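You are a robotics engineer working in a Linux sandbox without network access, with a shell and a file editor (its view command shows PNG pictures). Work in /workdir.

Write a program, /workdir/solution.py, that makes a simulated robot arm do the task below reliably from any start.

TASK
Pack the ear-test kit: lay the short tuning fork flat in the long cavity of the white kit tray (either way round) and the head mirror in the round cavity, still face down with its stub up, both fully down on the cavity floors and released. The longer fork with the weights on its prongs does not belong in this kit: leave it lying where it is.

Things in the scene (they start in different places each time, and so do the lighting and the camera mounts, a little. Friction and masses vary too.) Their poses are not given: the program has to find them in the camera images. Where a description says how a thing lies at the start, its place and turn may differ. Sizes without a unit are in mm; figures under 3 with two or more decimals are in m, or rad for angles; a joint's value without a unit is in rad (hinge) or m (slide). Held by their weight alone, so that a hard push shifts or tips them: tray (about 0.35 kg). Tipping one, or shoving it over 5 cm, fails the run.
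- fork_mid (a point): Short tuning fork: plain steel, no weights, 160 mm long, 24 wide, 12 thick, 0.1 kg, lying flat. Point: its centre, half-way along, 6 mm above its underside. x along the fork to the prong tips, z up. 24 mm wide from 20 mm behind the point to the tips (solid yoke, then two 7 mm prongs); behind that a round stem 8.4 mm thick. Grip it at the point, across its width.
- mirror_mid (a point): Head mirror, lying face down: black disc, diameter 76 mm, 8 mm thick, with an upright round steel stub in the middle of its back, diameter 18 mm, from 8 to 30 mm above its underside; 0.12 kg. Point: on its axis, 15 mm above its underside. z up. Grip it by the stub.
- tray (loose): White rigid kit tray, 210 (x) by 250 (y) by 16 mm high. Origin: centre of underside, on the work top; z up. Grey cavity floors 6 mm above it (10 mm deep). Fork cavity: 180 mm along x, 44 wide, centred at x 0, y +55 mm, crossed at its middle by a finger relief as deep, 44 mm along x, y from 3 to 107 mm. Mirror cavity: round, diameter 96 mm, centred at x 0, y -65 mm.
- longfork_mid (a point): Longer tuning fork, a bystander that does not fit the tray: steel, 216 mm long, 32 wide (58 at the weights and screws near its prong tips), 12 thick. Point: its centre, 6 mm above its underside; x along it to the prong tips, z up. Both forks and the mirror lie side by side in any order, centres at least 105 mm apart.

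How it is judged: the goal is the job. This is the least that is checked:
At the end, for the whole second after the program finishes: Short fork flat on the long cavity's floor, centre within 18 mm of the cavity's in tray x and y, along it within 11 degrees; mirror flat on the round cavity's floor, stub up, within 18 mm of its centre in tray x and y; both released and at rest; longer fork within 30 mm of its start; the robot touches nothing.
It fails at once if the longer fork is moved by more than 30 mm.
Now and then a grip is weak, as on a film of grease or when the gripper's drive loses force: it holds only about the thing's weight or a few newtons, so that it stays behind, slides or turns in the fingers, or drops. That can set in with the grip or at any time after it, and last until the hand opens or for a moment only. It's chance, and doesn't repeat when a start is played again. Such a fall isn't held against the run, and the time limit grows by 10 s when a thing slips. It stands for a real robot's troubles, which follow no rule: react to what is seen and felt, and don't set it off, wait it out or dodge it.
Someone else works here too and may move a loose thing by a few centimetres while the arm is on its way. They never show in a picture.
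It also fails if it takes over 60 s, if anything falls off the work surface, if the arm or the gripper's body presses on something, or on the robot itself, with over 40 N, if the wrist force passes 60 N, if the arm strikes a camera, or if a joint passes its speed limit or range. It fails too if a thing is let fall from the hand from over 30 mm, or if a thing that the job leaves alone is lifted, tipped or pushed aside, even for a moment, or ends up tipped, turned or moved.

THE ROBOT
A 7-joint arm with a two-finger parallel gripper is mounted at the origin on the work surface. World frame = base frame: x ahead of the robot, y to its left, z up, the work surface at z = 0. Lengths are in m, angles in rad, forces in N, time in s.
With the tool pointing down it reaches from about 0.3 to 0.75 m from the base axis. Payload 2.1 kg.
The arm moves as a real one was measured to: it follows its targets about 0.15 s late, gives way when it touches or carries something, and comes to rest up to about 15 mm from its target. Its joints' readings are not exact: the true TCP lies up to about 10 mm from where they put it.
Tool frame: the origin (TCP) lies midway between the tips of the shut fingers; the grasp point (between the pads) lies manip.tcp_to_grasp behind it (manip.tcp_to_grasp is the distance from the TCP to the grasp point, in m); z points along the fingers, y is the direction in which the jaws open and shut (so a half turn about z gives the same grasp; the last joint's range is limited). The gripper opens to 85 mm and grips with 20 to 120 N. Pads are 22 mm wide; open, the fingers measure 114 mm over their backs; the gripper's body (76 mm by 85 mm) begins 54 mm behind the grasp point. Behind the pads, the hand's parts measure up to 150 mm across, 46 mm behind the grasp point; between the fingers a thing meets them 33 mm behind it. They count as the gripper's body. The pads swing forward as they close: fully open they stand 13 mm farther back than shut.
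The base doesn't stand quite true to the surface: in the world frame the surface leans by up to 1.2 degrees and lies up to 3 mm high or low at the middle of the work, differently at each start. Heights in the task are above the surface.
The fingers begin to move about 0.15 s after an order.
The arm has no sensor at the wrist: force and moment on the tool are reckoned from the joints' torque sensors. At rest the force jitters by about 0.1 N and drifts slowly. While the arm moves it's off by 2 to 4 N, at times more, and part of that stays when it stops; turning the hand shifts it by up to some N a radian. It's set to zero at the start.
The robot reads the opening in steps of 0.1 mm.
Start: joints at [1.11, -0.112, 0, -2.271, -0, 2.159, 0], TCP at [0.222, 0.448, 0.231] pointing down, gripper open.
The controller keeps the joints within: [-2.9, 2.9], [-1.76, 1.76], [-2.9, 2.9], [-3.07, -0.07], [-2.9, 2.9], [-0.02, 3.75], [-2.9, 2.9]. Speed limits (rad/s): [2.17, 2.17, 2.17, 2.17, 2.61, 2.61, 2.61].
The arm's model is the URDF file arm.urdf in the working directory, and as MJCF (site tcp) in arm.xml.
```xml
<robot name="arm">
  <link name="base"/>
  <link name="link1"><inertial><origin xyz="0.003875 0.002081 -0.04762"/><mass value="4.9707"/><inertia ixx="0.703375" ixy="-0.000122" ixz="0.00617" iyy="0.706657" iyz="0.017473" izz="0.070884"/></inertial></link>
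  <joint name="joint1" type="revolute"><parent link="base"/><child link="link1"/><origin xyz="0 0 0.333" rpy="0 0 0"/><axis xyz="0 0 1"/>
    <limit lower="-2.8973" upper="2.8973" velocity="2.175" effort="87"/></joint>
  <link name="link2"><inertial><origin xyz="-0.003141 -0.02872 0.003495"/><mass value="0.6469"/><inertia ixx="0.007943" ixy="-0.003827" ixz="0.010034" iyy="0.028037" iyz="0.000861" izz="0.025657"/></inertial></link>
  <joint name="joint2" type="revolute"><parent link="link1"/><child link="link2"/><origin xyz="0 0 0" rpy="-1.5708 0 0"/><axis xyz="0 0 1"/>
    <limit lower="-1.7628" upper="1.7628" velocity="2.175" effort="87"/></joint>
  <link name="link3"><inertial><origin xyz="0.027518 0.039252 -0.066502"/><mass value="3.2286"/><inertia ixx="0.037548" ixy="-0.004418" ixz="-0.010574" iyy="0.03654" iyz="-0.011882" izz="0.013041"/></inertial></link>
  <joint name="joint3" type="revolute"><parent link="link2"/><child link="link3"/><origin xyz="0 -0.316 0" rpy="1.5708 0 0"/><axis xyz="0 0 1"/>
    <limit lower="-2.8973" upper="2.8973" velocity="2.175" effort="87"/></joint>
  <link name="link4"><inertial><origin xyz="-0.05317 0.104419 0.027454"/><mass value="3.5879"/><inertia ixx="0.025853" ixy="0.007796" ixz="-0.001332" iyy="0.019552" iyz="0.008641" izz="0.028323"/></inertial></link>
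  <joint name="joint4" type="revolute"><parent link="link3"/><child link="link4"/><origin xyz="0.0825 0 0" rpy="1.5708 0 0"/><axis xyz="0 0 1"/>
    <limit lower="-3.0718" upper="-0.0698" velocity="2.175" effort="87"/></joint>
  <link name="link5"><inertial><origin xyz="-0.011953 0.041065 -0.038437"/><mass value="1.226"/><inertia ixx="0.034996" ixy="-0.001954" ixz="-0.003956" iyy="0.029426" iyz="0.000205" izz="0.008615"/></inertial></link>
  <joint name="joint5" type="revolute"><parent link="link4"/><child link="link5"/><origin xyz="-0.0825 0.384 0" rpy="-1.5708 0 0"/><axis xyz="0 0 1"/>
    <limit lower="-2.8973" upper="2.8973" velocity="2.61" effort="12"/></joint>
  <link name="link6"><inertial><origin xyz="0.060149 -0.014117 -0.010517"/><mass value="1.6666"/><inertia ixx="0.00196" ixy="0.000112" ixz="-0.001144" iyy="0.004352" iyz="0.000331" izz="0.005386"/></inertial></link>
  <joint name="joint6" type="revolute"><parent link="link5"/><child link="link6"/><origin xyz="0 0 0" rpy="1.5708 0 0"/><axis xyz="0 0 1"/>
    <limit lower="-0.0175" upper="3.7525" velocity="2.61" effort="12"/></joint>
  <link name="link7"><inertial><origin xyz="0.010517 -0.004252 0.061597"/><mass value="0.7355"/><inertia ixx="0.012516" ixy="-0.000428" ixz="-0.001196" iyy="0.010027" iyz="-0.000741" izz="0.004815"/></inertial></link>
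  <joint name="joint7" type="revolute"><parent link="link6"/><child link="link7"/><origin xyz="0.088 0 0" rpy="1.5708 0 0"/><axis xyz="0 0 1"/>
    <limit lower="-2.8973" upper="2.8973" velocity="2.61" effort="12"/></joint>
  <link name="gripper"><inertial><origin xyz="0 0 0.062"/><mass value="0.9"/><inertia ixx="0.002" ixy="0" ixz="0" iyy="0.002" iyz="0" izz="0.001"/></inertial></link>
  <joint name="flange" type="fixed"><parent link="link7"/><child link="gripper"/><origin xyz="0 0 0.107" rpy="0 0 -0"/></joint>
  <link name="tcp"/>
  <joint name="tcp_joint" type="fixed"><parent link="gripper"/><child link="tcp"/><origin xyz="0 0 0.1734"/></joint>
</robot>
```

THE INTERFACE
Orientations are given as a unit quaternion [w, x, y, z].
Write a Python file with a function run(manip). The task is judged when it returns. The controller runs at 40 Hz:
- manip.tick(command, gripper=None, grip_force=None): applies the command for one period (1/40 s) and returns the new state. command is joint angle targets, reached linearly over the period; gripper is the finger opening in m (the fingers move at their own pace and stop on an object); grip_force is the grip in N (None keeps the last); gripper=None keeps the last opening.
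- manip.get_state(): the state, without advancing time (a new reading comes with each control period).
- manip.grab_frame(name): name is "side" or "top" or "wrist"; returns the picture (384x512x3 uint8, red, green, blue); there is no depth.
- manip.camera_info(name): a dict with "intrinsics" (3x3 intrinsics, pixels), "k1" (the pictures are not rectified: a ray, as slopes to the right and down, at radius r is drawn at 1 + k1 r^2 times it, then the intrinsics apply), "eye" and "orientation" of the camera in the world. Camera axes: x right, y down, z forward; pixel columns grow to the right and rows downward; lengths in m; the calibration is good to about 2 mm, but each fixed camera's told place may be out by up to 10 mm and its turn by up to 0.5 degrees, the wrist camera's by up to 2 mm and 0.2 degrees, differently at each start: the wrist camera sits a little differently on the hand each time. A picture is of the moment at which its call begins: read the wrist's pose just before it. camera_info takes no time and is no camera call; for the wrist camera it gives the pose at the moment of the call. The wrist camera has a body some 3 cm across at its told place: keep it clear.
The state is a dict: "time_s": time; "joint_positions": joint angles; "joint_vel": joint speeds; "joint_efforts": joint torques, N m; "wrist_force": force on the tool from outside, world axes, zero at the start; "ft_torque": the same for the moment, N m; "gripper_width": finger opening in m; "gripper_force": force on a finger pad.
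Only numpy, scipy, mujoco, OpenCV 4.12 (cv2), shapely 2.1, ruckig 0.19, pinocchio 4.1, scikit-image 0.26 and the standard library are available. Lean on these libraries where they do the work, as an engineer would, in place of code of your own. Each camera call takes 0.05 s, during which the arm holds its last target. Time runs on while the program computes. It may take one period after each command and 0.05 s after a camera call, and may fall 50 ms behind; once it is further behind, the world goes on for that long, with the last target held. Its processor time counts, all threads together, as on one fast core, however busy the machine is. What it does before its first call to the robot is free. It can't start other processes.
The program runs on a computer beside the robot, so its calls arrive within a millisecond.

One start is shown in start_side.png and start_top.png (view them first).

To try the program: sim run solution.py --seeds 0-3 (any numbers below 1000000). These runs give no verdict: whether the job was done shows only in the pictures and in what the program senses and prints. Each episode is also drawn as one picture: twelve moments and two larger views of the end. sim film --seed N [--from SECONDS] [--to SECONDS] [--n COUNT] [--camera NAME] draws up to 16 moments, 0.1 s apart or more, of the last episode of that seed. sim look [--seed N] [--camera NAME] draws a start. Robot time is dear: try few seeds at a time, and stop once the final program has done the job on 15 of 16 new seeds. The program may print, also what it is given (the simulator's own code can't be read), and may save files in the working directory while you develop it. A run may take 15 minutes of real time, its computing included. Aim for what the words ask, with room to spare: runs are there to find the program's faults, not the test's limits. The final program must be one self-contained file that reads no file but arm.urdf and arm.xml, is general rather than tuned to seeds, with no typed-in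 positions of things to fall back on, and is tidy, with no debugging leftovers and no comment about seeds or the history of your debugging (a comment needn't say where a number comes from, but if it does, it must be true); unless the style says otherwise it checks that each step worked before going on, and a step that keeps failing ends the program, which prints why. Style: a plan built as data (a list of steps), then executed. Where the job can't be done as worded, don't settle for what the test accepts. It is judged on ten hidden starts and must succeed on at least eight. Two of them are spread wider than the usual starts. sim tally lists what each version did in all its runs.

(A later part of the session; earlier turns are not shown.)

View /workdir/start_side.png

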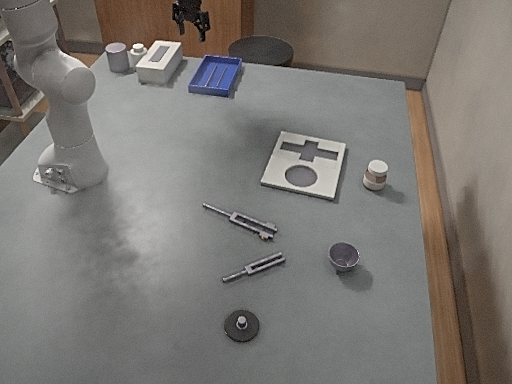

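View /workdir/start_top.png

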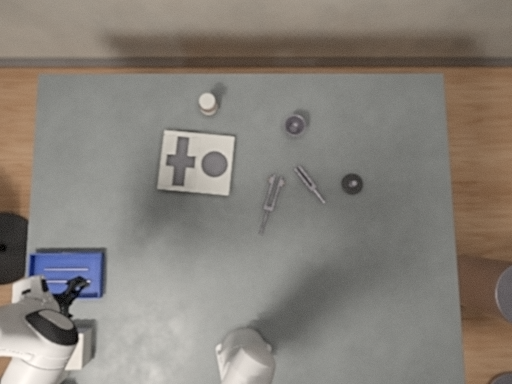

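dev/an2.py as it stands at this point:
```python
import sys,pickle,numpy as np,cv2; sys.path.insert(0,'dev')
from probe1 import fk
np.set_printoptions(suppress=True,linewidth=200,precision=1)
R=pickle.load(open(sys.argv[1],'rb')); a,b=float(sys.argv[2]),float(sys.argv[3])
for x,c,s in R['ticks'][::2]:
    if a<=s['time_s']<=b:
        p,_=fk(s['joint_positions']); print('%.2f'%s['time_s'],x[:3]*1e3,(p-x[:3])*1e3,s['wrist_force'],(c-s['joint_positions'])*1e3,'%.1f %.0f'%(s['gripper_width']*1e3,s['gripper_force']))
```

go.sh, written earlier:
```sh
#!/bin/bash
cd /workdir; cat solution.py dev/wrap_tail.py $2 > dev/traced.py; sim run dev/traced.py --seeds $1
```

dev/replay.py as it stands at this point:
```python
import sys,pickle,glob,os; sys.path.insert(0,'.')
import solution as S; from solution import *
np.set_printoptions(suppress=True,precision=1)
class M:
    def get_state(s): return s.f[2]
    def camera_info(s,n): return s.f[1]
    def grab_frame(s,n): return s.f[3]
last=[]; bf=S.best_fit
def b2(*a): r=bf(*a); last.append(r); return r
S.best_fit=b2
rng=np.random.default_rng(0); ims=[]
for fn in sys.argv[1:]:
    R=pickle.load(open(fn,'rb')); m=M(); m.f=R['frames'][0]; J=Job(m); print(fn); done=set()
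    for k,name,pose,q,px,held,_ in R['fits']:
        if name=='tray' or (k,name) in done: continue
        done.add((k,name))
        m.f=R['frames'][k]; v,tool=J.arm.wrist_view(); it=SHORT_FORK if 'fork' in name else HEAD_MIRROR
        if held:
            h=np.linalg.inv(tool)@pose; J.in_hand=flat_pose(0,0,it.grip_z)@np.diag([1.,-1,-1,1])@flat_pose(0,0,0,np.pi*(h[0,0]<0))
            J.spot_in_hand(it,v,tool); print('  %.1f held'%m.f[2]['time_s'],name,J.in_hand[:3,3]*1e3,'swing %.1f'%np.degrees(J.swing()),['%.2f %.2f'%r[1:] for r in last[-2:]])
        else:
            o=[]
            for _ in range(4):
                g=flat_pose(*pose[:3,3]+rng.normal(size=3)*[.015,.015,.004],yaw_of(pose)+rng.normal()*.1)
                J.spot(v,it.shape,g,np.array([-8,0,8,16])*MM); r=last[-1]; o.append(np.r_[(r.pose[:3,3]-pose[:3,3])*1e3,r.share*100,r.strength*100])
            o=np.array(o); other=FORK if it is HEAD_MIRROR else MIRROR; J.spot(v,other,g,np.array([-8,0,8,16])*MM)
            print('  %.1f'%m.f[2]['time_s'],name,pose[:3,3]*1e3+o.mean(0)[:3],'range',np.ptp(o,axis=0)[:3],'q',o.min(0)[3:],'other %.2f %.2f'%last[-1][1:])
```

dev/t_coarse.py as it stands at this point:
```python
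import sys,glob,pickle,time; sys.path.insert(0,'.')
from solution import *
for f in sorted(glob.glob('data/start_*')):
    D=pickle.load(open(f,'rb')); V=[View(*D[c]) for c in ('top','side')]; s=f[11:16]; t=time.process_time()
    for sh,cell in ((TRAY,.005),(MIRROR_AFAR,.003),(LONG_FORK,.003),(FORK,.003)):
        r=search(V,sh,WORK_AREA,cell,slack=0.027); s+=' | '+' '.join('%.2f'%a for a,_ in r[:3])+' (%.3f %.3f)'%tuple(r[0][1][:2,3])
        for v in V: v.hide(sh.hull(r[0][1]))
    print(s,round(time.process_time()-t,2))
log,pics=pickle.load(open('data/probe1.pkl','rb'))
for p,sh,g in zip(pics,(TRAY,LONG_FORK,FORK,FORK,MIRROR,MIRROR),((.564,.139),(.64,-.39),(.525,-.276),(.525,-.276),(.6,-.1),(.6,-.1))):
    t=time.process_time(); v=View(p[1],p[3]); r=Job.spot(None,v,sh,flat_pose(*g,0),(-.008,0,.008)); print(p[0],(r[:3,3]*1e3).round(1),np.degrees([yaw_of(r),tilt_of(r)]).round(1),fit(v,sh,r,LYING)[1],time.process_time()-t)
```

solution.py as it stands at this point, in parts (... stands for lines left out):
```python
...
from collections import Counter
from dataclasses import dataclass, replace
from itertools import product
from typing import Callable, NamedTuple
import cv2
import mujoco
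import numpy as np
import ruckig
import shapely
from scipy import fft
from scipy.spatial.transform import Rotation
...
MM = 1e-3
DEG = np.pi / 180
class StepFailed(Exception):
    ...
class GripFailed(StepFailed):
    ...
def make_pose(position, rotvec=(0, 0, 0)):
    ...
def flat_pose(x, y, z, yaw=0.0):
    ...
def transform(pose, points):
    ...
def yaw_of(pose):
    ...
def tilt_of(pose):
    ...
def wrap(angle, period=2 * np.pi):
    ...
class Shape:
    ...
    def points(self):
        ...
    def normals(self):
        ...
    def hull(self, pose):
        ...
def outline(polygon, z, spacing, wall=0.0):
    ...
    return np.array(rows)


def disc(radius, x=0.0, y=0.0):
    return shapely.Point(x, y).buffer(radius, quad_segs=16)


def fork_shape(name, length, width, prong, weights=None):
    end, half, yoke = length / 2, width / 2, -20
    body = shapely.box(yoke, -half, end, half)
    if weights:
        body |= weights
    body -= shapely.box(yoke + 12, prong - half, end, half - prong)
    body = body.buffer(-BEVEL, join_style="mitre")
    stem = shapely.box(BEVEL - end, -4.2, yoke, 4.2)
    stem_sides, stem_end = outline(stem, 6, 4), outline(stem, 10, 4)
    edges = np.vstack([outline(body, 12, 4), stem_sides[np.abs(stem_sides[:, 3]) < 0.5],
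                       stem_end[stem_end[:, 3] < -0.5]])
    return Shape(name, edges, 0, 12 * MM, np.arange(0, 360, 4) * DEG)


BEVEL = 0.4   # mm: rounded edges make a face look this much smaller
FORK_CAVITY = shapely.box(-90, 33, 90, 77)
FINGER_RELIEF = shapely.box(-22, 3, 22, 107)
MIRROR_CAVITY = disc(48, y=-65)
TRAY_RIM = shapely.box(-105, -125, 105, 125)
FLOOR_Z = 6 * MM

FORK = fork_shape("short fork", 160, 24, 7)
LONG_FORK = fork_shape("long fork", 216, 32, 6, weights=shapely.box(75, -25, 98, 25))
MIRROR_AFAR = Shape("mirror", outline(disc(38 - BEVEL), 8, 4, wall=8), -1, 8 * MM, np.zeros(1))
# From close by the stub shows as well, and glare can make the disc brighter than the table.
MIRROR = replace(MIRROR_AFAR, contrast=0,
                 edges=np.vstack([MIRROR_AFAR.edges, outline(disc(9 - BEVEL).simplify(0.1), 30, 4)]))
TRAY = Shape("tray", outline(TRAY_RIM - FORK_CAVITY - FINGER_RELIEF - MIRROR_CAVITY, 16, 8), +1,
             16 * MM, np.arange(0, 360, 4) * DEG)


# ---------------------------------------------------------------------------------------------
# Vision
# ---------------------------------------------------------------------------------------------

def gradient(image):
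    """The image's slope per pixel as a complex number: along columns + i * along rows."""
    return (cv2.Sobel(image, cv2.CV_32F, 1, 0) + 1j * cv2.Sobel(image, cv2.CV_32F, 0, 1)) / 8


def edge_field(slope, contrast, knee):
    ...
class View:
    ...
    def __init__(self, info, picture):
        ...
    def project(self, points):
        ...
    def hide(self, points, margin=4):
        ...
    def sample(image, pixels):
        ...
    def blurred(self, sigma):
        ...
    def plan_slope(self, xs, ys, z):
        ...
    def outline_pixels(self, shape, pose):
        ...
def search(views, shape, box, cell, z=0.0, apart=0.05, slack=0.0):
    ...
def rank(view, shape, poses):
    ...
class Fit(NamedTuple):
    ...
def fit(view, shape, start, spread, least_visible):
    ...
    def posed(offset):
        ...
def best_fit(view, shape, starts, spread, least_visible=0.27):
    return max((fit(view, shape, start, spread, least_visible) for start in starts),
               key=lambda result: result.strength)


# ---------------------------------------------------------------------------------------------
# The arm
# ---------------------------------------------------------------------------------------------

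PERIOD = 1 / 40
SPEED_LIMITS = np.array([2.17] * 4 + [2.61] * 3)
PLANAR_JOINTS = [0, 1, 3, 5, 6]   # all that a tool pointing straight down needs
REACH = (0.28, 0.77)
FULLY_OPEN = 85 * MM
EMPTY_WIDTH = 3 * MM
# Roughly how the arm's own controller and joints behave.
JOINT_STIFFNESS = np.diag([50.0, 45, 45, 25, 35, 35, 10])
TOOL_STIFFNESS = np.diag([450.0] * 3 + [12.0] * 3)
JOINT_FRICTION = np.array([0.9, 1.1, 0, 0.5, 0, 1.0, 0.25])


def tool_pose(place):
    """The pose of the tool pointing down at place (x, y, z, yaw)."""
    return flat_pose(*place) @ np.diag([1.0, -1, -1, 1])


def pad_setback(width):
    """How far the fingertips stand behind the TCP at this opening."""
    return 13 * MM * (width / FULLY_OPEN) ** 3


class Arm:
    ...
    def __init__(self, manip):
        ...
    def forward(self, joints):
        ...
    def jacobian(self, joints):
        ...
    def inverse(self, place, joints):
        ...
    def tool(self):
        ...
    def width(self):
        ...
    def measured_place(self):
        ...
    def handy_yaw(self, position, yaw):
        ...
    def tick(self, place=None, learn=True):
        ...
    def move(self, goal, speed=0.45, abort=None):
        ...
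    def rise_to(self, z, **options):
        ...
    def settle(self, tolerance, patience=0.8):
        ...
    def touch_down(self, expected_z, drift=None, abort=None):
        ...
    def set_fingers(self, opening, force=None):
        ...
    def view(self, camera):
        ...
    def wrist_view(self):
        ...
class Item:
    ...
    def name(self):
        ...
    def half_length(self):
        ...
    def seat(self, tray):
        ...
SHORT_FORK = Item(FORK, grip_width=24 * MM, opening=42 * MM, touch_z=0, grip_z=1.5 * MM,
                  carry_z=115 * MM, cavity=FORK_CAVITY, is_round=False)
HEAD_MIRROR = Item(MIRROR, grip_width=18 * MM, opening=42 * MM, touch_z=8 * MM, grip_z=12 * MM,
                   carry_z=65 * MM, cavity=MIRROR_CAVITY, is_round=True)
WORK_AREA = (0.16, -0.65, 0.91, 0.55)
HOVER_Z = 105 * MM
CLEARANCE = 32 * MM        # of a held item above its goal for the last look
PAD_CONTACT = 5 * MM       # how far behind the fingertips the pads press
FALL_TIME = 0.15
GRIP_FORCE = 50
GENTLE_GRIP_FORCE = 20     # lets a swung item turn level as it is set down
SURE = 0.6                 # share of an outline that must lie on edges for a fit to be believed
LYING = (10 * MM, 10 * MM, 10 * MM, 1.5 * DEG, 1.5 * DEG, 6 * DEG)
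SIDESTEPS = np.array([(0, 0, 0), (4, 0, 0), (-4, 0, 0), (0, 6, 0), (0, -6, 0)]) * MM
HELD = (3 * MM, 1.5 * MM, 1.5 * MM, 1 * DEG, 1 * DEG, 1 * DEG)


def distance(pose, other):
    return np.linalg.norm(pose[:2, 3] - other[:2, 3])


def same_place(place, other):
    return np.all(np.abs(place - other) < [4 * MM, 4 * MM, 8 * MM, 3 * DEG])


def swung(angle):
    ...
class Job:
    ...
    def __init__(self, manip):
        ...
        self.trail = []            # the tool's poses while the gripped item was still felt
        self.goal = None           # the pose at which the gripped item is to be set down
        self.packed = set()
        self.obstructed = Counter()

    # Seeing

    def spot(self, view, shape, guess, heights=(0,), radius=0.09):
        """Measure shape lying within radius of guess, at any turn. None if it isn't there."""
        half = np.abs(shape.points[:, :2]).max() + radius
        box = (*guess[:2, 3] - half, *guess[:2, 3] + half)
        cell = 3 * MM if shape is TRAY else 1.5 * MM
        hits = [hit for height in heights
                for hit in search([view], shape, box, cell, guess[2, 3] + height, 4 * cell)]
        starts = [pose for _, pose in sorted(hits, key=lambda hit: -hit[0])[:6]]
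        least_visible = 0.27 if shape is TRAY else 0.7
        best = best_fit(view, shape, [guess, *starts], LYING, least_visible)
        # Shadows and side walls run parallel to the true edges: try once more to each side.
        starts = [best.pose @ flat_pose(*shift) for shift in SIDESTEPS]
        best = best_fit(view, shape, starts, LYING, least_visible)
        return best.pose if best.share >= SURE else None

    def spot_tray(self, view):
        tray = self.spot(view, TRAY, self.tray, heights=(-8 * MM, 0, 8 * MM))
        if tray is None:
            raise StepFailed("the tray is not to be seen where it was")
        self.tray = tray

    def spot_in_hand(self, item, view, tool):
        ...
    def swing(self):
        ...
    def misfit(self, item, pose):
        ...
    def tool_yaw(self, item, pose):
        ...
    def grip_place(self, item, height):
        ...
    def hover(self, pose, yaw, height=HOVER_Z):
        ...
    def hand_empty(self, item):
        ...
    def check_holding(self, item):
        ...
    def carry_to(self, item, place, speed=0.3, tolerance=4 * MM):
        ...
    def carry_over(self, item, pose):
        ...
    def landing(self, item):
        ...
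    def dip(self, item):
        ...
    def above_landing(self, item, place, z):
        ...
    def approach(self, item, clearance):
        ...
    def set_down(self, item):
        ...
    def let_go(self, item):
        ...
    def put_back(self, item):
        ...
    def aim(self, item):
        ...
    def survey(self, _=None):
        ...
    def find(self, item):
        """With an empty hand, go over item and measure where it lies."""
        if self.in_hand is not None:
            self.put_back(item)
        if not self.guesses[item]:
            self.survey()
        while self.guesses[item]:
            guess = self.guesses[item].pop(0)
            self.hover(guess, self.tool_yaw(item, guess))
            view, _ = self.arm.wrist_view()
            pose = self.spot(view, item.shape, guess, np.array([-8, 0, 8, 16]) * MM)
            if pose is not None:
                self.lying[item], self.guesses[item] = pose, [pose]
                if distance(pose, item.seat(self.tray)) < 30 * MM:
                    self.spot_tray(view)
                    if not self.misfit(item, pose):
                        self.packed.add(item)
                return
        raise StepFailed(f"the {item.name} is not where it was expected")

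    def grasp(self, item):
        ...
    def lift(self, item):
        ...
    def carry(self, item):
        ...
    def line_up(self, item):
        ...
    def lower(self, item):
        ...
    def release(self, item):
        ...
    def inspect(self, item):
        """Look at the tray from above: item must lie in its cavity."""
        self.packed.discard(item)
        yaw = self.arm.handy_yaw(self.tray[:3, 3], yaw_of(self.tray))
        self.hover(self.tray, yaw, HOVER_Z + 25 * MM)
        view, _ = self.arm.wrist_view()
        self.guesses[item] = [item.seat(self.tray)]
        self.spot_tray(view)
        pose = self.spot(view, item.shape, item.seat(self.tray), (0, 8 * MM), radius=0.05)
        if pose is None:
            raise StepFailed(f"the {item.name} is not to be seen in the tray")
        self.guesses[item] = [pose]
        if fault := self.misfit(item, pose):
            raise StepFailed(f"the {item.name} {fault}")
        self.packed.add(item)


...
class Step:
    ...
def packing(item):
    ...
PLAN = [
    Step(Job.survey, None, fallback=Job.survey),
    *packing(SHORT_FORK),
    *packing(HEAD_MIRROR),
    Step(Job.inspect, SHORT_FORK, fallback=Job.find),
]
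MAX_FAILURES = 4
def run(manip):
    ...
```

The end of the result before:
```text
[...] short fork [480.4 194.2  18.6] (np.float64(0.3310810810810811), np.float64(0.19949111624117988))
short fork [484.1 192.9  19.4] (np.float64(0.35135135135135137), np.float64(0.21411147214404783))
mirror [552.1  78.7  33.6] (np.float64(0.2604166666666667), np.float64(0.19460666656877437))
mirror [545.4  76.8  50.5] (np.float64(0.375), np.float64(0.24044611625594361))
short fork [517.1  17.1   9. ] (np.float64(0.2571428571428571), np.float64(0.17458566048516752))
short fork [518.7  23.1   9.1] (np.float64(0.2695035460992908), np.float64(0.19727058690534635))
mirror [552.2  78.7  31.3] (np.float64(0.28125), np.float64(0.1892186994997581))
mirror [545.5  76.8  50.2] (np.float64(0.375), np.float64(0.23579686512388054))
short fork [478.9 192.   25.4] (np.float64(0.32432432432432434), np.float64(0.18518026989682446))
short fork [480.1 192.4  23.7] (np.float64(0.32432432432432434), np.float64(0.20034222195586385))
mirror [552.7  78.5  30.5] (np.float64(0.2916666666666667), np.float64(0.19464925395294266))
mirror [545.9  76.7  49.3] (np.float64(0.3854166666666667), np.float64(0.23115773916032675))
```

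```bash
cd /workdir; python - <<'E'
s=open('solution.py').read()
def rep(a,b):
    global s
    assert s.count(a)>=1,a
    s=s.replace(a,b)
rep('def fork_shape(name, length, width, prong, weights=None):\n    end, half, yoke = length / 2, width / 2, -20','def fork_shape(name, length, width, weights=None):\n    end, half, prong, yoke = length / 2, width / 2, 7, -20')
rep('160, 24, 7)','160, 24)'); rep('216, 32, 6, weights=shapely.box(75, -25, 98, 25))','216, 32, weights=shapely.box(75, -25, 99, 25))')
a=s.index('    def spot(self'); b=s.index('    def spot_tray')
s=s[:a]+s[b:]
rep('''               key=lambda result: result.strength)
''','''               key=lambda result: result.strength)


def locate(view, shape, guess, heights, radius):
    """The best fit of shape lying at any turn within radius of guess, and about one of these
    heights (in mm) above it."""
    cell, least_visible = (3 * MM, 0.27) if shape is TRAY else (1.5 * MM, 0.7)
    half = np.abs(shape.points[:, :2]).max() + radius
    box = (*guess[:2, 3] - half, *guess[:2, 3] + half)
    hits = [hit for height in heights
            for hit in search([view], shape, box, cell, guess[2, 3] + height * MM, 4 * cell)]
    starts = [pose for _, pose in sorted(hits, key=lambda hit: -hit[0])[:6]]
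    best = best_fit(view, shape, [guess, *starts], LYING, least_visible)
    # Shadows and side walls run parallel to the true edges: try once more to each side.
    starts = [best.pose @ flat_pose(*shift) for shift in SIDESTEPS]
    return best_fit(view, shape, starts, LYING, least_visible)


def spot(view, shape, guess, heights=(0,), radius=0.09):
    """The pose of shape lying near guess, or None if it isn't there."""
    best = locate(view, shape, guess, heights, radius)
    if best.share < SURE:
        return None
    if shape is FORK:
        below = flat_pose(*best.pose[:2, 3], guess[2, 3], yaw_of(best.pose))
        if locate(view, LONG_FORK, below, heights[:2], 0.03).strength > 0.95 * best.strength:
            return None
    return best.pose
''')
i=s.index('SURE = 0.6'); j=s.index('\n\n\ndef distance')
s=s[:i].rstrip('\n')+s[j:]
rep('''def gradient(image):''','''SURE = 0.6   # share of an outline that must lie on edges for a fit to be believed
# How far a fit may stray from its start, along and about the shape's axes.
LYING = (10 * MM, 10 * MM, 10 * MM, 1.5 * DEG, 1.5 * DEG, 6 * DEG)
HELD = (3 * MM, 1.5 * MM, 1.5 * MM, 1 * DEG, 1 * DEG, 1 * DEG)
SIDESTEPS = np.array([(0, 0, 0), (4, 0, 0), (-4, 0, 0), (0, 6, 0), (0, -6, 0)]) * MM


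def gradient(image):''')
rep('self.spot(','spot('); rep('heights=(-8 * MM, 0, 8 * MM)','heights=(0, 8, -8)'); rep('np.array([-8, 0, 8, 16]) * MM','heights=(0, -8, 8, 16)'); rep('(0, 8 * MM), radius','(0, 8), radius')
open('solution.py','w').write(s)
w=open('dev/replay.py').read()
w=w.replace('J.spot(v,','spot(v,').replace('np.array([-8,0,8,16])*MM','(0,-8,8,16)').replace("r=last[-1]; o.append(np.r_[(r.pose[:3,3]-pose[:3,3])*1e3,r.share*100,r.strength*100])","r=last[1]; o.append(np.r_[(r.pose[:3,3]-pose[:3,3])*1e3,r.share*100,r.strength*100,100*last[-1].strength/r.strength])").replace("g=flat_pose","last.clear(); g=flat_pose")
w=w.replace("o=np.array(o); other=FORK if it is HEAD_MIRROR else MIRROR; spot(v,other,g,(0,-8,8,16))","o=np.array(o); last.clear(); other=FORK if it is HEAD_MIRROR else MIRROR; z=spot(v,other,g,(0,-8,8,16))").replace("o.min(0)[3:],'other %.2f %.2f'%last[-1][1:]","o.min(0)[3:5],'rival',o.max(0)[5].round(),'other %.2f %.2f'%last[1][1:],None if z is None else z[:3,3]*1e3")
open('dev/replay.py','w').write(w)
E
python dev/replay.py data/run_* | grep -v held; python - <<'E'
import sys,pickle; sys.path.insert(0,'.')
import solution as S; from solution import *
bf=S.locate
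def b2(*a): r=bf(*a); print(a[1].name,(r.pose[:3,3]*1e3).round(1),r[1:]); return r
S.locate=b2
log,pics=pickle.load(open('data/probe1.pkl','rb')); p=pics[1]
for z in (0,.01,-.01): print(spot(View(p[1],p[3]),FORK,flat_pose(.64,-.39,z),(0,-8,8,16)))
E
```

```text
data/run_1799219710.pkl
  3.0 short fork [ 516.7 -283.7   -0.6] range [0.2 0.1 1.5] q [91.2 61. ] rival 58.0 other 0.38 0.19 None
  4.4 short fork [ 516.4 -281.8    0.5] range [0.2 0.1 1.7] q [94.6 60.9] rival 62.0 other 0.22 0.11 None
  17.3 short fork [576.8 186.5  13.7] range [0.  0.  0.1] q [93.8 61.3] rival 71.0 other 0.51 0.36 None
  18.7 mirror [ 598.6 -114.5    3.3] range [0.1 0.  0.1] q [96.9 63.8] rival 100.0 other 0.50 0.28 None
  19.9 mirror [ 597.5 -113.6    3.9] range [0. 0. 0.] q [96.2 63.3] rival 100.0 other 0.59 0.37 None
  31.5 mirror [550.1  68.8  11.7] range [0.  0.1 0.2] q [92.7 59.7] rival 100.0 other 0.93 0.63 [576.5 186.5  13.8]
  32.5 mirror [547.8  69.9  12. ] range [0.3 0.2 0.5] q [87.5 54.4] rival 100.0 other 0.98 0.67 [574.4 186.7  13.4]
  33.7 mirror [547.6  69.7  10.4] range [0.  0.2 0.1] q [92.7 57.3] rival 100.0 other 0.84 0.54 [503.6 194.3   8.6]
  35.2 mirror [548.1  70.2  10.7] range [1.4 0.2 2.8] q [87.5 54.6] rival 100.0 other 0.96 0.69 [574.2 187.4  12.4]
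  36.4 mirror [547.6  69.7  10.5] range [0.  0.2 0.1] q [92.5 57.9] rival 100.0 other 0.85 0.53 [504.  196.2   4.8]
  47.0 mirror [549.8  69.1  12. ] range [0.  0.1 0.1] q [93.8 59. ] rival 100.0 other 0.98 0.67 [576.4 186.5  13.7]
  47.3 short fork [576.7 186.6  12.5] range [0.2 0.3 2.9] q [91.9 63.8] rival 69.0 other 0.98 0.62 [550.3  68.7  11.7]
data/run_1799220028.pkl
  3.4 short fork [ 478.3 -406.8    0.5] range [0.1 0.  0.2] q [96.6 66.2] rival 57.0 other 0.31 0.15 None
  4.6 short fork [ 479.8 -404.9    0.9] range [0.  0.  0.1] q [100.   63.3] rival 63.0 other 0.18 0.11 None
  16.7 short fork [615.3 159.3  13.5] range [0.2 0.  0.4] q [93.  71.5] rival 66.0 other 0.55 0.39 None
  18.3 mirror [ 520.4 -153.6   -1.6] range [0.1 0.  0.2] q [93.8 63.1] rival 100.0 other 0.81 0.50 None
  19.6 mirror [ 520.3 -152.6   -1.3] range [0.1 0.  0.1] q [96.2 61.2] rival 100.0 other 0.57 0.30 None
  30.0 mirror [621.2  39.7   7.2] range [0. 0. 0.] q [94.8 61.6] rival 100.0 other 0.77 0.61 [614.7 159.4  13.6]
  30.6 short fork [615.1 158.9  13.4] range [0.1 0.1 0.1] q [89.8 68.7] rival 69.0 other 0.77 0.52 [607.7  48.2  32.7]
data/run_1799220030.pkl
  2.8 short fork [631.  -80.3   0.5] range [0.3 0.6 2.4] q [87.2 58.9] rival 53.0 other 0.30 0.16 None
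  4.2 short fork [630.3 -79.9   0.3] range [1.  1.3 2.6] q [90.5 57.7] rival 57.0 other 0.37 0.18 None
  16.5 short fork [570.8 338.8   6.9] range [0.1 0.1 0.2] q [79.1 48.7] rival 83.0 other 0.29 0.22 None
  19.0 mirror [ 504.  -430.5    2.3] range [0.1 0.  0.1] q [100.   60.9] rival 100.0 other 0.31 0.13 None
  20.1 mirror [ 503.7 -429.5    2.6] range [0.6 0.6 1.1] q [98.8 56.8] rival 100.0 other 0.37 0.14 None
  31.7 mirror [596.5 220.8   6.8] range [0.1 0.  0.2] q [94.8 58.9] rival 100.0 other 0.99 0.63 [570.1 339.3   7.2]
  32.3 short fork [570.3 339.1   6.9] range [0.1 0.1 0.1] q [87.9 55.5] rival 73.0 other 0.96 0.58 [596.3 220.6   7. ]
data/run_1799220031.pkl
  2.6 short fork [ 452.4 -116.1    0.4] range [0.1 0.1 0.4] q [87.8 64.5] rival 57.0 other 0.20 0.09 None
  4.0 short fork [ 452.6 -115.7    1.2] range [0.1 0.  0.3] q [97.2 64.1] rival 68.0 other 0.52 0.27 None
  15.5 short fork [544.9 257.2  14.4] range [0.1 0.  0.2] q [81.9 62. ] rival 64.0 other 0.51 0.37 None
  17.5 mirror [ 612.7 -293.5   -2.2] range [0.1 0.  0.1] q [99.  61.5] rival 100.0 other 0.53 0.36 None
  18.7 mirror [ 612.8 -292.7   -2.7] range [0.  0.  0.1] q [97.5 61.7] rival 100.0 other 0.68 0.34 [ 618.3 -184.4   -4.4]
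  29.6 mirror [520.5 139.6   8. ] range [0.1 0.1 0.2] q [92.7 57.6] rival 100.0 other 0.82 0.61 [544.6 257.2  14.2]
  30.1 short fork [544.7 257.1  14.4] range [0.1 0.  0.2] q [82.2 62.6] rival 65.0 other 0.99 0.59 [520.5 139.6   8.1]
short fork [ 631.  -400.4   27.4] (np.float64(0.7094594594594594), np.float64(0.47053013528910925))
long fork [ 635.9 -401.5    3.7] (np.float64(0.8073394495412844), np.float64(0.5622174467299514))
None
short fork [ 630.6 -400.2   29.1] (np.float64(0.7027027027027027), np.float64(0.47695573812919295))
long fork [ 635.8 -401.5    4.1] (np.float64(0.8073394495412844), np.float64(0.5626492752449627))
None
short fork [ 631.5 -400.8   25.6] (np.float64(0.6959459459459459), np.float64(0.46583237630239843))
long fork [ 637.7 -402.5   -1. ] (np.float64(0.8761467889908257), np.float64(0.561502728260641))
None
```

```bash
cd /workdir; cat > dev/hook_swing.py <<'E'

# ---- staged fault: the fork is gripped with the hand pitched, so that it hangs askew afterwards
_P=[0.0]; _N=[0]; _tp=tool_pose; PLANAR_JOINTS=[0,1,3,4,5,6]
def tool_pose(place): return _tp(place) @ make_pose((0,0,0),(0,_P[0],0))
def _ramp(arm,to,dz,n=36):
    a=_P[0]; p=arm.place.copy()
    for i in range(1,n+1):
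        u=i/n; u=u*u*(3-2*u); _P[0]=a+(to-a)*u; arm.tick(p+[0,0,dz*u,0])
_sf3=Arm.set_fingers
def _s3(self,o,f=None):
    if o==0 and _N[0]<2:
        self.move(self.place+[0,0,.015,0]); _ramp(self,(28,-28)[_N[0]]*DEG,0); self.move(self.place-[0,0,.011,0]); self.settle(.001)
    _sf3(self,o,f)
Arm.set_fingers=_s3
_lift=Job.lift
def lift(self,item):
    if _N[0]<2:
        _N[0]+=1; self.arm.move(self.arm.place+[0,0,.055,0]); _ramp(self.arm,0,0)
        self.in_hand=flat_pose(0,0,.0015)@np.diag([1.,-1,-1,1])@flat_pose(0,0,0,np.pi*(self.in_hand[0,0]<0))
        if _N[0]==2: return
    _lift(self,item)
PLAN=[Step(lift,s.item,s.fallback) if s.action is Job.lift else s for s in PLAN][:9]
E
dev/go.sh 1-2 dev/hook_swing.py
```

```text
seed 1: ran (45.77 s, 4.02 s of it while the program computed)
  peaks (forces smoothed over 0.04 s; joint_speed as a share of its limit): {'wrist_N': 14.97, 'joint_speed': 0.77}
  printed:
       3.0 seen short fork q=0.90 s=0.60 [631.  -80.2   1. ] yaw -138.9 tilt 0.4 
       3.2 seen long fork q=0.53 s=0.31 [636.3 -76.6 -14.5] yaw -139.5 tilt 0.3 
       4.4 seen short fork q=0.91 s=0.58 [630.5 -79.8   0.1] yaw -139.1 tilt 1.7 
       4.5 seen long fork q=0.63 s=0.34 [624.7 -91.1  -1.6] yaw -140.0 tilt 0.6 
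       4.7-6.0 touch True dz=1.6 xyerr [-2.2  0.7]
       8.6-8.9 fingers 22.2 mm 51 N err [ 1.8 -1.  -0.5  1.7]
       11.2 held short fork q=0.41 s=0.21 [0.8 1.5 1.2] yaw 179.8 swing 0.0
       11.2 held short fork q=0.85 s=0.51 [ 1.4  0.6 -1. ] yaw -179.4 swing 23.7
    11.1 s: lift failed: the short fork slid or turned in the fingers
       12.4-13.8 touch True dz=9.1 xyerr [ 0.2 -0.6]
       13.8-14.2 fingers 42.0 mm 0 N err [ 0.2 -0.6  0.  -0.1]
       16.6 seen short fork q=0.80 s=0.55 [635.2 -84.5  -1. ] yaw -137.9 tilt 1.0 
       16.7 seen long fork q=0.49 s=0.30 [639.6 -79.4 -15.7] yaw -138.3 tilt 0.3 
       18.2 seen short fork q=0.94 s=0.59 [635.  -83.4   0.9] yaw -137.8 tilt 1.3 
       18.4 seen long fork q=0.66 s=0.34 [637.7 -87.6  -1.7] yaw -138.8 tilt 0.5 
       18.6-20.0 touch True dz=0.8 xyerr [-1.2 -0.1]
       22.6-23.0 fingers 22.3 mm 54 N err [ 1.5 -0.4 -0.9 -1.7]
       27.2 held short fork q=0.71 s=0.39 [ 1.8 -0.2  1.9] yaw 179.9 swing 0.1
       27.3 held short fork q=0.92 s=0.59 [-2.8  0.9  0.2] yaw -179.4 swing -28.5
       27.4 seen tray q=1.00 s=0.70 [582.3 286.7   4. ] yaw 14.0 tilt 0.3 
       28.4 held short fork q=0.89 s=0.57 [-1.9  1.4  1.3] yaw -179.8 swing -29.1
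       28.5 held short fork q=0.90 s=0.56 [-3.3  0.9 -0.3] yaw -179.6 swing -28.1
       28.6 seen tray q=1.00 s=0.71 [581.5 286.6   3.2] yaw 14.0 tilt 0.6 
       28.8-29.6 touch True dz=35.2 xyerr [-6.  -3.4]
    29.6 s: lower failed: the short fork came to rest 35 mm above the floor
       30.8 held short fork q=1.00 s=0.64 [-1.4  1.7  2.1] yaw 179.7 swing -29.5
       30.9 held short fork q=0.93 s=0.56 [-5.   0.9 -0.3] yaw -178.8 swing -20.4
       31.1 seen tray q=1.00 s=0.68 [582.2 285.4   3.6] yaw 13.9 tilt 0.7 
       31.8 held short fork q=0.97 s=0.63 [-1.3  1.6  2.5] yaw 179.8 swing -29.6
       31.9 held short fork q=0.95 s=0.60 [-4.2  0.9 -1. ] yaw -179.9 swing -27.6
       32.0 seen tray q=1.00 s=0.71 [581.3 286.9   3.2] yaw 14.0 tilt 0.7 
       32.2-33.0 touch True dz=34.5 xyerr [-4.1 -2.5]
    33.0 s: lower failed: the short fork came to rest 34 mm above the floor
       34.2 held short fork q=0.98 s=0.63 [-1.4  1.8  2.4] yaw 179.3 swing -29.4
       34.3 held short fork q=0.91 s=0.56 [-5.1  1.  -0.3] yaw -179.1 swing -20.3
       34.5 seen tray q=1.00 s=0.68 [582.2 285.4   3.7] yaw 13.9 tilt 0.8 
       35.2 held short fork q=0.95 s=0.63 [-1.5  1.7  2.4] yaw 179.5 swing -29.3
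       35.2 held short fork q=0.97 s=0.62 [-3.   1.3  1.1] yaw -179.8 swing -25.0
       35.4 seen tray q=1.00 s=0.71 [581.4 286.9   3.5] yaw 14.0 tilt 0.5 
       35.6-37.0 touch True dz=8.2 xyerr [ 1.1 -0.6]
    37.0 s: lower failed: the short fork came to rest 8 mm above the floor
       38.2 held short fork q=0.65 s=0.40 [-3.1  2.3  3.2] yaw 178.0 swing -29.2
       38.3 held short fork q=0.98 s=0.57 [-8.1  1.5 -0.7] yaw -179.0 swing -0.5
       38.5 seen tray q=1.00 s=0.68 [582.1 285.6   3.8] yaw 13.9 tilt 0.7 
       39.9 held short fork q=0.87 s=0.51 [-8.4  1.7 -0.2] yaw -178.9 swing -0.7
       39.9 held short fork q=0.90 s=0.52 [-10.1   1.3  -2.7] yaw -179.2 swing -0.3
       40.1 seen tray q=0.93 s=0.67 [581.2 287.1   3.2] yaw 14.1 tilt 0.2 
       40.3-41.6 touch True dz=0.9 xyerr [-2.2 -1.5]
       41.6-42.0 fingers 42.0 mm 1 N err [-2.2 -1.5  0.   2.1]
       44.1 seen tray q=0.99 s=0.69 [580.6 285.5   3.5] yaw 13.9 tilt 1.0 
       44.3 seen short fork q=0.90 s=0.54 [564.7 336.8   7.6] yaw -164.7 tilt 0.3 IN TRAY [-3.1 -1.5 -1. ] yaw 1.4
       44.4 seen long fork q=0.63 s=0.37 [578.7 339.3 -10. ] yaw -164.9 tilt 1.3 IN TRAY [ 11.1 117.9 -18.5] yaw 1.2
    The short fork and the mirror were both seen lying in their cavities.
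    saved data/run_1799220365.pkl end 44.5
seed 2: ran (38.74 s, 3.07 s of it while the program computed)
  peaks (forces smoothed over 0.04 s; joint_speed as a share of its limit): {'wrist_N': 17.93, 'joint_speed': 0.8}; upsets: ['fork was moved 19 mm at 1.9 s']
  printed:
       2.9 seen short fork q=0.87 s=0.64 [ 452.5 -116.1    0.4] yaw 55.7 tilt 0.4 
       3.1 seen long fork q=0.60 s=0.37 [ 461.8 -114.1  -21.5] yaw 55.5 tilt 0.6 
       4.2 seen short fork q=0.92 s=0.63 [ 452.6 -115.7    1. ] yaw 56.0 tilt 0.8 
       4.3 seen long fork q=0.74 s=0.44 [ 452.3 -113.7  -16.5] yaw 56.0 tilt 0.5 
       4.6-5.9 touch True dz=-0.8 xyerr [-1.2  0.3]
       8.6-8.9 fingers 22.2 mm 51 N err [ 1.6 -0.8 -0.8  2.5]
       11.2 held short fork q=0.34 s=0.13 [0.4 0.8 1.3] yaw -0.2 swing 0.1
       11.3 held short fork q=0.95 s=0.44 [-7.5  0.7  2.1] yaw -0.1 swing 32.0
    11.1 s: lift failed: the short fork slid or turned in the fingers
       12.0-13.9 touch True dz=-1.4 xyerr [ 0.7 -1.1]
       13.9-14.3 fingers 42.0 mm 5 N err [ 0.7 -1.1  0.   0.3]
       16.5 seen short fork q=0.87 s=0.66 [ 457.  -112.6   -0.1] yaw 55.6 tilt 0.4 
       16.6 seen long fork q=0.61 s=0.39 [ 466.3 -108.8  -23.6] yaw 55.3 tilt 0.7 
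       18.1 seen short fork q=0.92 s=0.64 [ 457.7 -111.7    0.7] yaw 55.9 tilt 0.6 
       18.3 seen long fork q=0.66 s=0.37 [ 455.5 -123.1    0.1] yaw 56.5 tilt 0.4 
       18.5-19.8 touch True dz=-0.3 xyerr [-2.   0.1]
       22.4-22.8 fingers 22.3 mm 52 N err [ 0.9 -0.9 -0.1 -1.8]
       26.8 held short fork q=0.60 s=0.23 [-0.1  0.6  1.5] yaw 0.2 swing -0.0
       26.9 held short fork q=0.90 s=0.47 [ 1.8 -0.2 -2.3] yaw -0.6 swing -36.5
       27.0 seen tray q=0.99 s=0.70 [535.6 203.4   6.2] yaw -10.7 tilt 1.1 
       27.9 held short fork q=0.88 s=0.41 [ 2.3 -0.2 -2.6] yaw -0.8 swing -36.4
       27.9 held short fork q=0.84 s=0.46 [-9.2 -0.3 -3.1] yaw 0.1 swing 3.9
       28.1 seen tray q=0.97 s=0.71 [534.8 204.3   5.9] yaw -10.6 tilt 1.0 
       28.6-30.1 touch True dz=8.8 xyerr [-0.2  0.1]
    30.1 s: lower failed: the short fork came to rest 9 mm above the floor
       31.3 held short fork q=0.53 s=0.32 [ 1.5 -0.1 -2.2] yaw -0.5 swing -36.5
       31.4 held short fork q=0.88 s=0.55 [-8.4  0.8 -1.9] yaw -0.4 swing -0.1
       31.6 seen tray q=1.00 s=0.71 [535.4 203.    6.2] yaw -10.7 tilt 1.2 
       32.8 held short fork q=0.82 s=0.43 [-8.5  1.  -2. ] yaw -0.7 swing -0.0
       32.9 held short fork q=0.95 s=0.51 [-4.   0.3  2.3] yaw -0.2 swing -8.0
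       33.1 seen tray q=1.00 s=0.72 [534.7 204.5   5.8] yaw -10.6 tilt 1.7 
       33.3-34.5 touch True dz=2.8 xyerr [-3. -0.]
       34.5-34.9 fingers 42.0 mm 0 N err [-3.  -0.   0.  -1.6]
       37.2 seen tray q=1.00 s=0.73 [534.1 204.    6.3] yaw -10.7 tilt 1.0 
       37.3 seen short fork q=0.82 s=0.62 [541.8 258.8  14.1] yaw -11.4 tilt 0.4 IN TRAY [-2.4  0.3  1.6] yaw -0.7
       37.4 seen long fork q=0.56 s=0.42 [547.4 263.5   3.4] yaw -12.4 tilt 0.9 IN TRAY [  2.  126.   -9.2] yaw -1.7
    The short fork and the mirror were both seen lying in their cavities.
    saved data/run_1799220361.pkl end 37.4
seed 1 drawn, picture: /workdir/pics/film_25_1.png
seed 2 drawn, picture: /workdir/pics/film_25_2.png
2 run
```

```bash
cd /workdir; python dev/an2.py data/run_1799220365.pkl 35.9 37.1 | cut -c1-75; echo; python dev/an2.py data/run_1799220365.pkl 12.9 14.0 | cut -c1-75; echo;  python dev/an2.py data/run_1799220361.pkl 12.6 14 | cut -c1-75; sim film --seed 1 --from 35.6 --to 37.2 --n 8 --camera wrist
```

```text
35.92 [560.2 340.2  63. ] [-1.8 -0.1 10.7] [-2.1  0.1  1.6] [  2.9  28.   -
35.98 [560.2 340.2  59.8] [-2.8 -0.8 10.8] [-2.7  0.3  1.6] [  2.7  30.   -
36.02 [560.2 340.2  56.5] [-3.6 -1.3 10.2] [-2.3  0.2  1.1] [  2.5  30.4  -
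36.08 [560.2 340.2  53.3] [-3.9 -1.4  9.4] [-1.9  0.5 -0.7] [  2.3  29.5  -
36.12 [560.2 340.2  50. ] [-3.7 -1.3  8.6] [-2.3 -0.7 -1.4] [  2.2  28.2  -
36.17 [561.4 340.5  46.8] [-4.6 -1.4  7.9] [-3.5  0.2 -0.4] [-18.4  37.4  1
36.23 [562.9 340.8  43.5] [-5.7 -1.6  7.6] [-3.2  0.7 -0.8] [-20.6  40.7  1
36.27 [564.3 341.2  40.3] [-6.1 -1.9  7.9] [-3.9  1.3 -0.1] [-20.6  43.7  1
36.33 [565.5 341.5  37. ] [-5.3 -2.6  8.8] [-4.3 -0.2  1.3] [-18.9  45.9  1
36.38 [566.6 341.7  33.8] [-4.  -3.3 10.4] [-4.3  0.6  4.3] [-16.   48.1  1
36.42 [567.4 341.9  30.9] [-2.4 -3.6 12.3] [-3.8 -0.8  6.9] [-13.2  50.8  1
36.48 [568.  342.1  28.4] [-1.2 -3.6 14. ] [-4.3 -0.9  7. ] [-11.5  53.9  1
36.52 [568.5 342.2  26.2] [-0.7 -3.2 14.9] [-2.6 -0.2  6.7] [-11.1  56.4  1
36.58 [568.9 342.3  24.2] [-0.4 -2.8 14.9] [-1.  -0.4  7.8] [-11.   57.   1
36.62 [569.1 342.3  22.5] [-0.  -2.4 14.1] [-1.1 -0.4  8.7] [-11.   55.3  1
36.67 [569.4 342.4  21. ] [ 0.3 -2.1 12.5] [-1.6 -1.1  8.8] [-10.9  51.4  1
36.73 [569.5 342.4  19.6] [ 0.6 -1.8 10.3] [-1.  0. 10.] [-10.7  46.   13.8
36.77 [569.7 342.5  18.5] [ 0.8 -1.5  7.9] [0.2 0.6 7.4] [-10.6  39.9  13.7
36.83 [569.8 342.5  17.4] [ 1.  -1.2  5.8] [-1.4 -0.   8.3] [-10.4  34.2  1
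36.88 [569.9 342.5  16.3] [ 1.1 -0.9  4.6] [-2.4 -0.3  7.9] [-10.2  29.9  1
36.92 [569.9 342.5  15.2] [ 1.1 -0.8  4.1] [-1.1 -1.3  9. ] [-10.   27.8  1
36.98 [570.  342.6  14.1] [ 1.1 -0.7  4.4] [-1.5 -1.   9.3] [ -9.8  27.9  1
37.02 [570.  342.6  13. ] [ 1.1 -0.6  5.2] [-1.5 -1.4 10. ] [ -9.6  30.   1
37.08 [570.  342.6  18.4] [ 1.1 -0.6 -0.2] [-1.8 -1.6 10.4] [ -9.4   8.3  1

12.93 [633.  -76.7  39.3] [-8.4  1.1 12.5] [-0.4  0.4 -1.1] [ 18.1  34.5 -1
12.97 [633.  -76.7  36.1] [-8.1  1.  13.5] [0.4 0.1 0.1] [ 18.1  39.5 -19.3
13.03 [632.7 -77.   32.8] [-7.   1.1 13.9] [-0.9 -0.5  1.1] [  1.9  33.7  -
13.07 [631.7 -77.8  29.6] [-5.3  1.8 13.4] [-1.2  0.6  0.7] [ -5.2  32.   -
13.12 [630.9 -78.6  26.3] [-3.8  2.1 12.8] [-2.2  0.   5.4] [ -6.7  29.6  -
13.18 [630.2 -79.2  23.3] [-2.1  1.6 13.1] [-2.4  0.2  5.6] [ -7.5  29.2  -
13.22 [629.7 -79.6  20.7] [-0.6  1.1 13.9] [-1.1  2.2  7.1] [ -7.   30.9  -
13.28 [629.3 -80.   18.4] [ 0.4  0.6 14.7] [-0.2  2.6  8.2] [ -6.4  33.6  -
13.32 [629.  -80.3  16.4] [ 0.9  0.2 15. ] [0.1 1.8 7.4] [ -5.8  35.9  -0.7
13.38 [628.7 -80.5  14.6] [ 0.9 -0.  14.5] [0.4 0.8 8.6] [ -5.3  37.   -0.5
13.43 [628.6 -80.6  13.1] [ 0.5 -0.2 13.2] [-0.2  0.8  7.7] [ -4.9  36.3  -
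13.47 [628.4 -80.8  11.7] [ 0.  -0.4 11.3] [0.2 2.1 7.9] [ -4.3  34.   -0.3
13.53 [628.3 -80.8  10.5] [-0.2 -0.6  9.2] [0.8 1.3 7.4] [ -3.9  30.5  -0.2
13.57 [628.2 -80.9   9.4] [-0.2 -0.7  7.3] [-0.1 -0.3  6.6] [ -3.7  27.4  -
13.62 [628.2 -81.    8.3] [-0.  -0.6  5.9] [-0.5  0.8  5.9] [ -3.8  25.9  -
13.68 [628.1 -81.    7.2] [ 0.  -0.6  5.3] [0.4 0.3 6.9] [ -3.9  26.8   0. 
13.72 [628.  -81.1   6.1] [ 0.1 -0.6  5.3] [-0.1  1.6  5.8] [ -4.   30.2   
13.78 [628.  -81.1   5. ] [ 0.2 -0.6  6. ] [-0.   1.5  5.8] [ -4.   33.7   
13.82 [628.  -81.1  10.8] [ 0.2 -0.6 -0.1] [-0.3  2.   6.3] [ -4.1  19.1   
13.88 [628.  -81.1  10.8] [ 0.4 -0.6 -0.5] [-0.2  1.4  6.2] [ -4.1  17.6   
13.93 [628.  -81.1  10.8] [ 0.8 -0.8 -0.4] [-2.7  1.6  5. ] [ -3.9  16.5   
13.97 [628.  -81.1  10.8] [ 1.5 -0.9  0.1] [0.1 1.5 0.5] [ -3.7  16.5   0.3

12.61 [ 458.9 -105.1   43.3] [-2.5  1.8  8.5] [-0.1 -1.9 -1.6] [-27.   35.8
12.66 [ 458.  -106.5   40. ] [-1.6  3.   7.9] [ 0.5 -1.7  0.1] [-31.   32.4
12.71 [ 457.1 -107.7   36.8] [-1.   3.5  7.6] [-0.2 -0.7  0.5] [-33.2  30.4
12.76 [ 456.4 -108.8   33.5] [-0.7  3.1  7.8] [-0.7 -0.2  0.6] [-33.1  30. 
12.81 [ 455.8 -109.8   30.3] [-0.2  2.2  8.7] [-1.5 -0.2  4.1] [-31.3  32. 
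12.86 [ 455.2 -110.6   27.2] [ 0.6  1.  10.3] [-1.6 -0.1  6.3] [-29.   36.8
12.91 [ 454.8 -111.2   24.6] [ 1.4  0.1 12.1] [-1.2 -0.1  6.7] [-27.   43.4
12.96 [ 454.5 -111.6   22.2] [ 1.9 -0.4 13.5] [-0.7  0.6  7.4] [-25.5  50.1
13.01 [ 454.3 -112.    20.1] [ 2.3 -0.8 14.3] [-1.7 -1.   8.7] [-24.6  56. 
13.06 [ 454.1 -112.2   18.3] [ 2.2 -1.1 14.1] [-0.1 -1.1  8.8] [-23.8  60.3
13.11 [ 454.  -112.4   16.7] [ 2.  -1.4 13. ] [ 0.1 -1.9  8.9] [-22.9  61.9
13.16 [ 453.9 -112.6   15.3] [ 1.6 -1.7 11.3] [-1.4 -2.9  9.2] [-22.   60.4
13.21 [ 453.8 -112.7   14.1] [ 1.1 -1.9  9.2] [-1.6 -2.1  8.2] [-21.2  55.3
13.26 [ 453.7 -112.8   13. ] [ 0.8 -2.   7.2] [-2.2 -2.3  8.9] [-20.5  49.5
13.31 [ 453.7 -112.9   11.9] [ 0.8 -1.9  5.7] [-0.9 -0.7  8.4] [-20.1  44.3
13.36 [ 453.6 -113.    10.8] [ 0.9 -1.8  4.8] [-0.2 -1.9  7.9] [-20.   40.6
13.41 [ 453.6 -113.     9.7] [ 1.2 -1.6  4.6] [-1.7 -3.5  8.5] [-20.   38.9
13.46 [ 453.5 -113.1    8.6] [ 1.5 -1.5  4.8] [-2.1 -3.7  9.1] [-20.2  39.3
13.51 [ 453.5 -113.1    7.5] [ 1.5 -1.4  5.2] [-2.5 -3.1  9.4] [-20.2  41.2
13.56 [ 453.5 -113.1    6.4] [ 1.6 -1.5  5.8] [-2.  -3.   9.4] [-20.1  44. 
13.61 [ 453.5 -113.1    5.3] [ 1.5 -1.4  6.2] [-1.5 -2.9  9. ] [-19.9  46.7
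13.66 [ 453.5 -113.1    4.2] [ 1.5 -1.4  6.4] [-0.2 -2.   8.6] [-19.6  48.6
13.71 [ 453.5 -113.1    3.1] [ 1.3 -1.3  6.2] [-0.8 -3.   8.3] [-19.4  49.4
13.76 [ 453.5 -113.1    2. ] [ 1.1 -1.2  5.8] [ 0.7 -2.7  6.8] [-19.3  49.1
13.81 [ 453.5 -113.1    0.9] [ 0.9 -1.1  5.2] [ 0.7 -2.7  7.8] [-19.2  47.9
13.86 [ 453.5 -113.1   -0.2] [ 0.7 -1.   4.6] [ 1.  -4.   7.7] [-19.1  46.4
13.91 [ 453.5 -113.1    3.7] [ 1.1 -1.2  0.2] [ 0.2 -2.6  9.5] [-18.9  31. 
13.96 [ 453.5 -113.1    3.7] [ 1.2 -1.1  0.2] [-1.8 -2.2 14.3] [-18.8  30.6
picture: /workdir/pics/part_0_1.png
```

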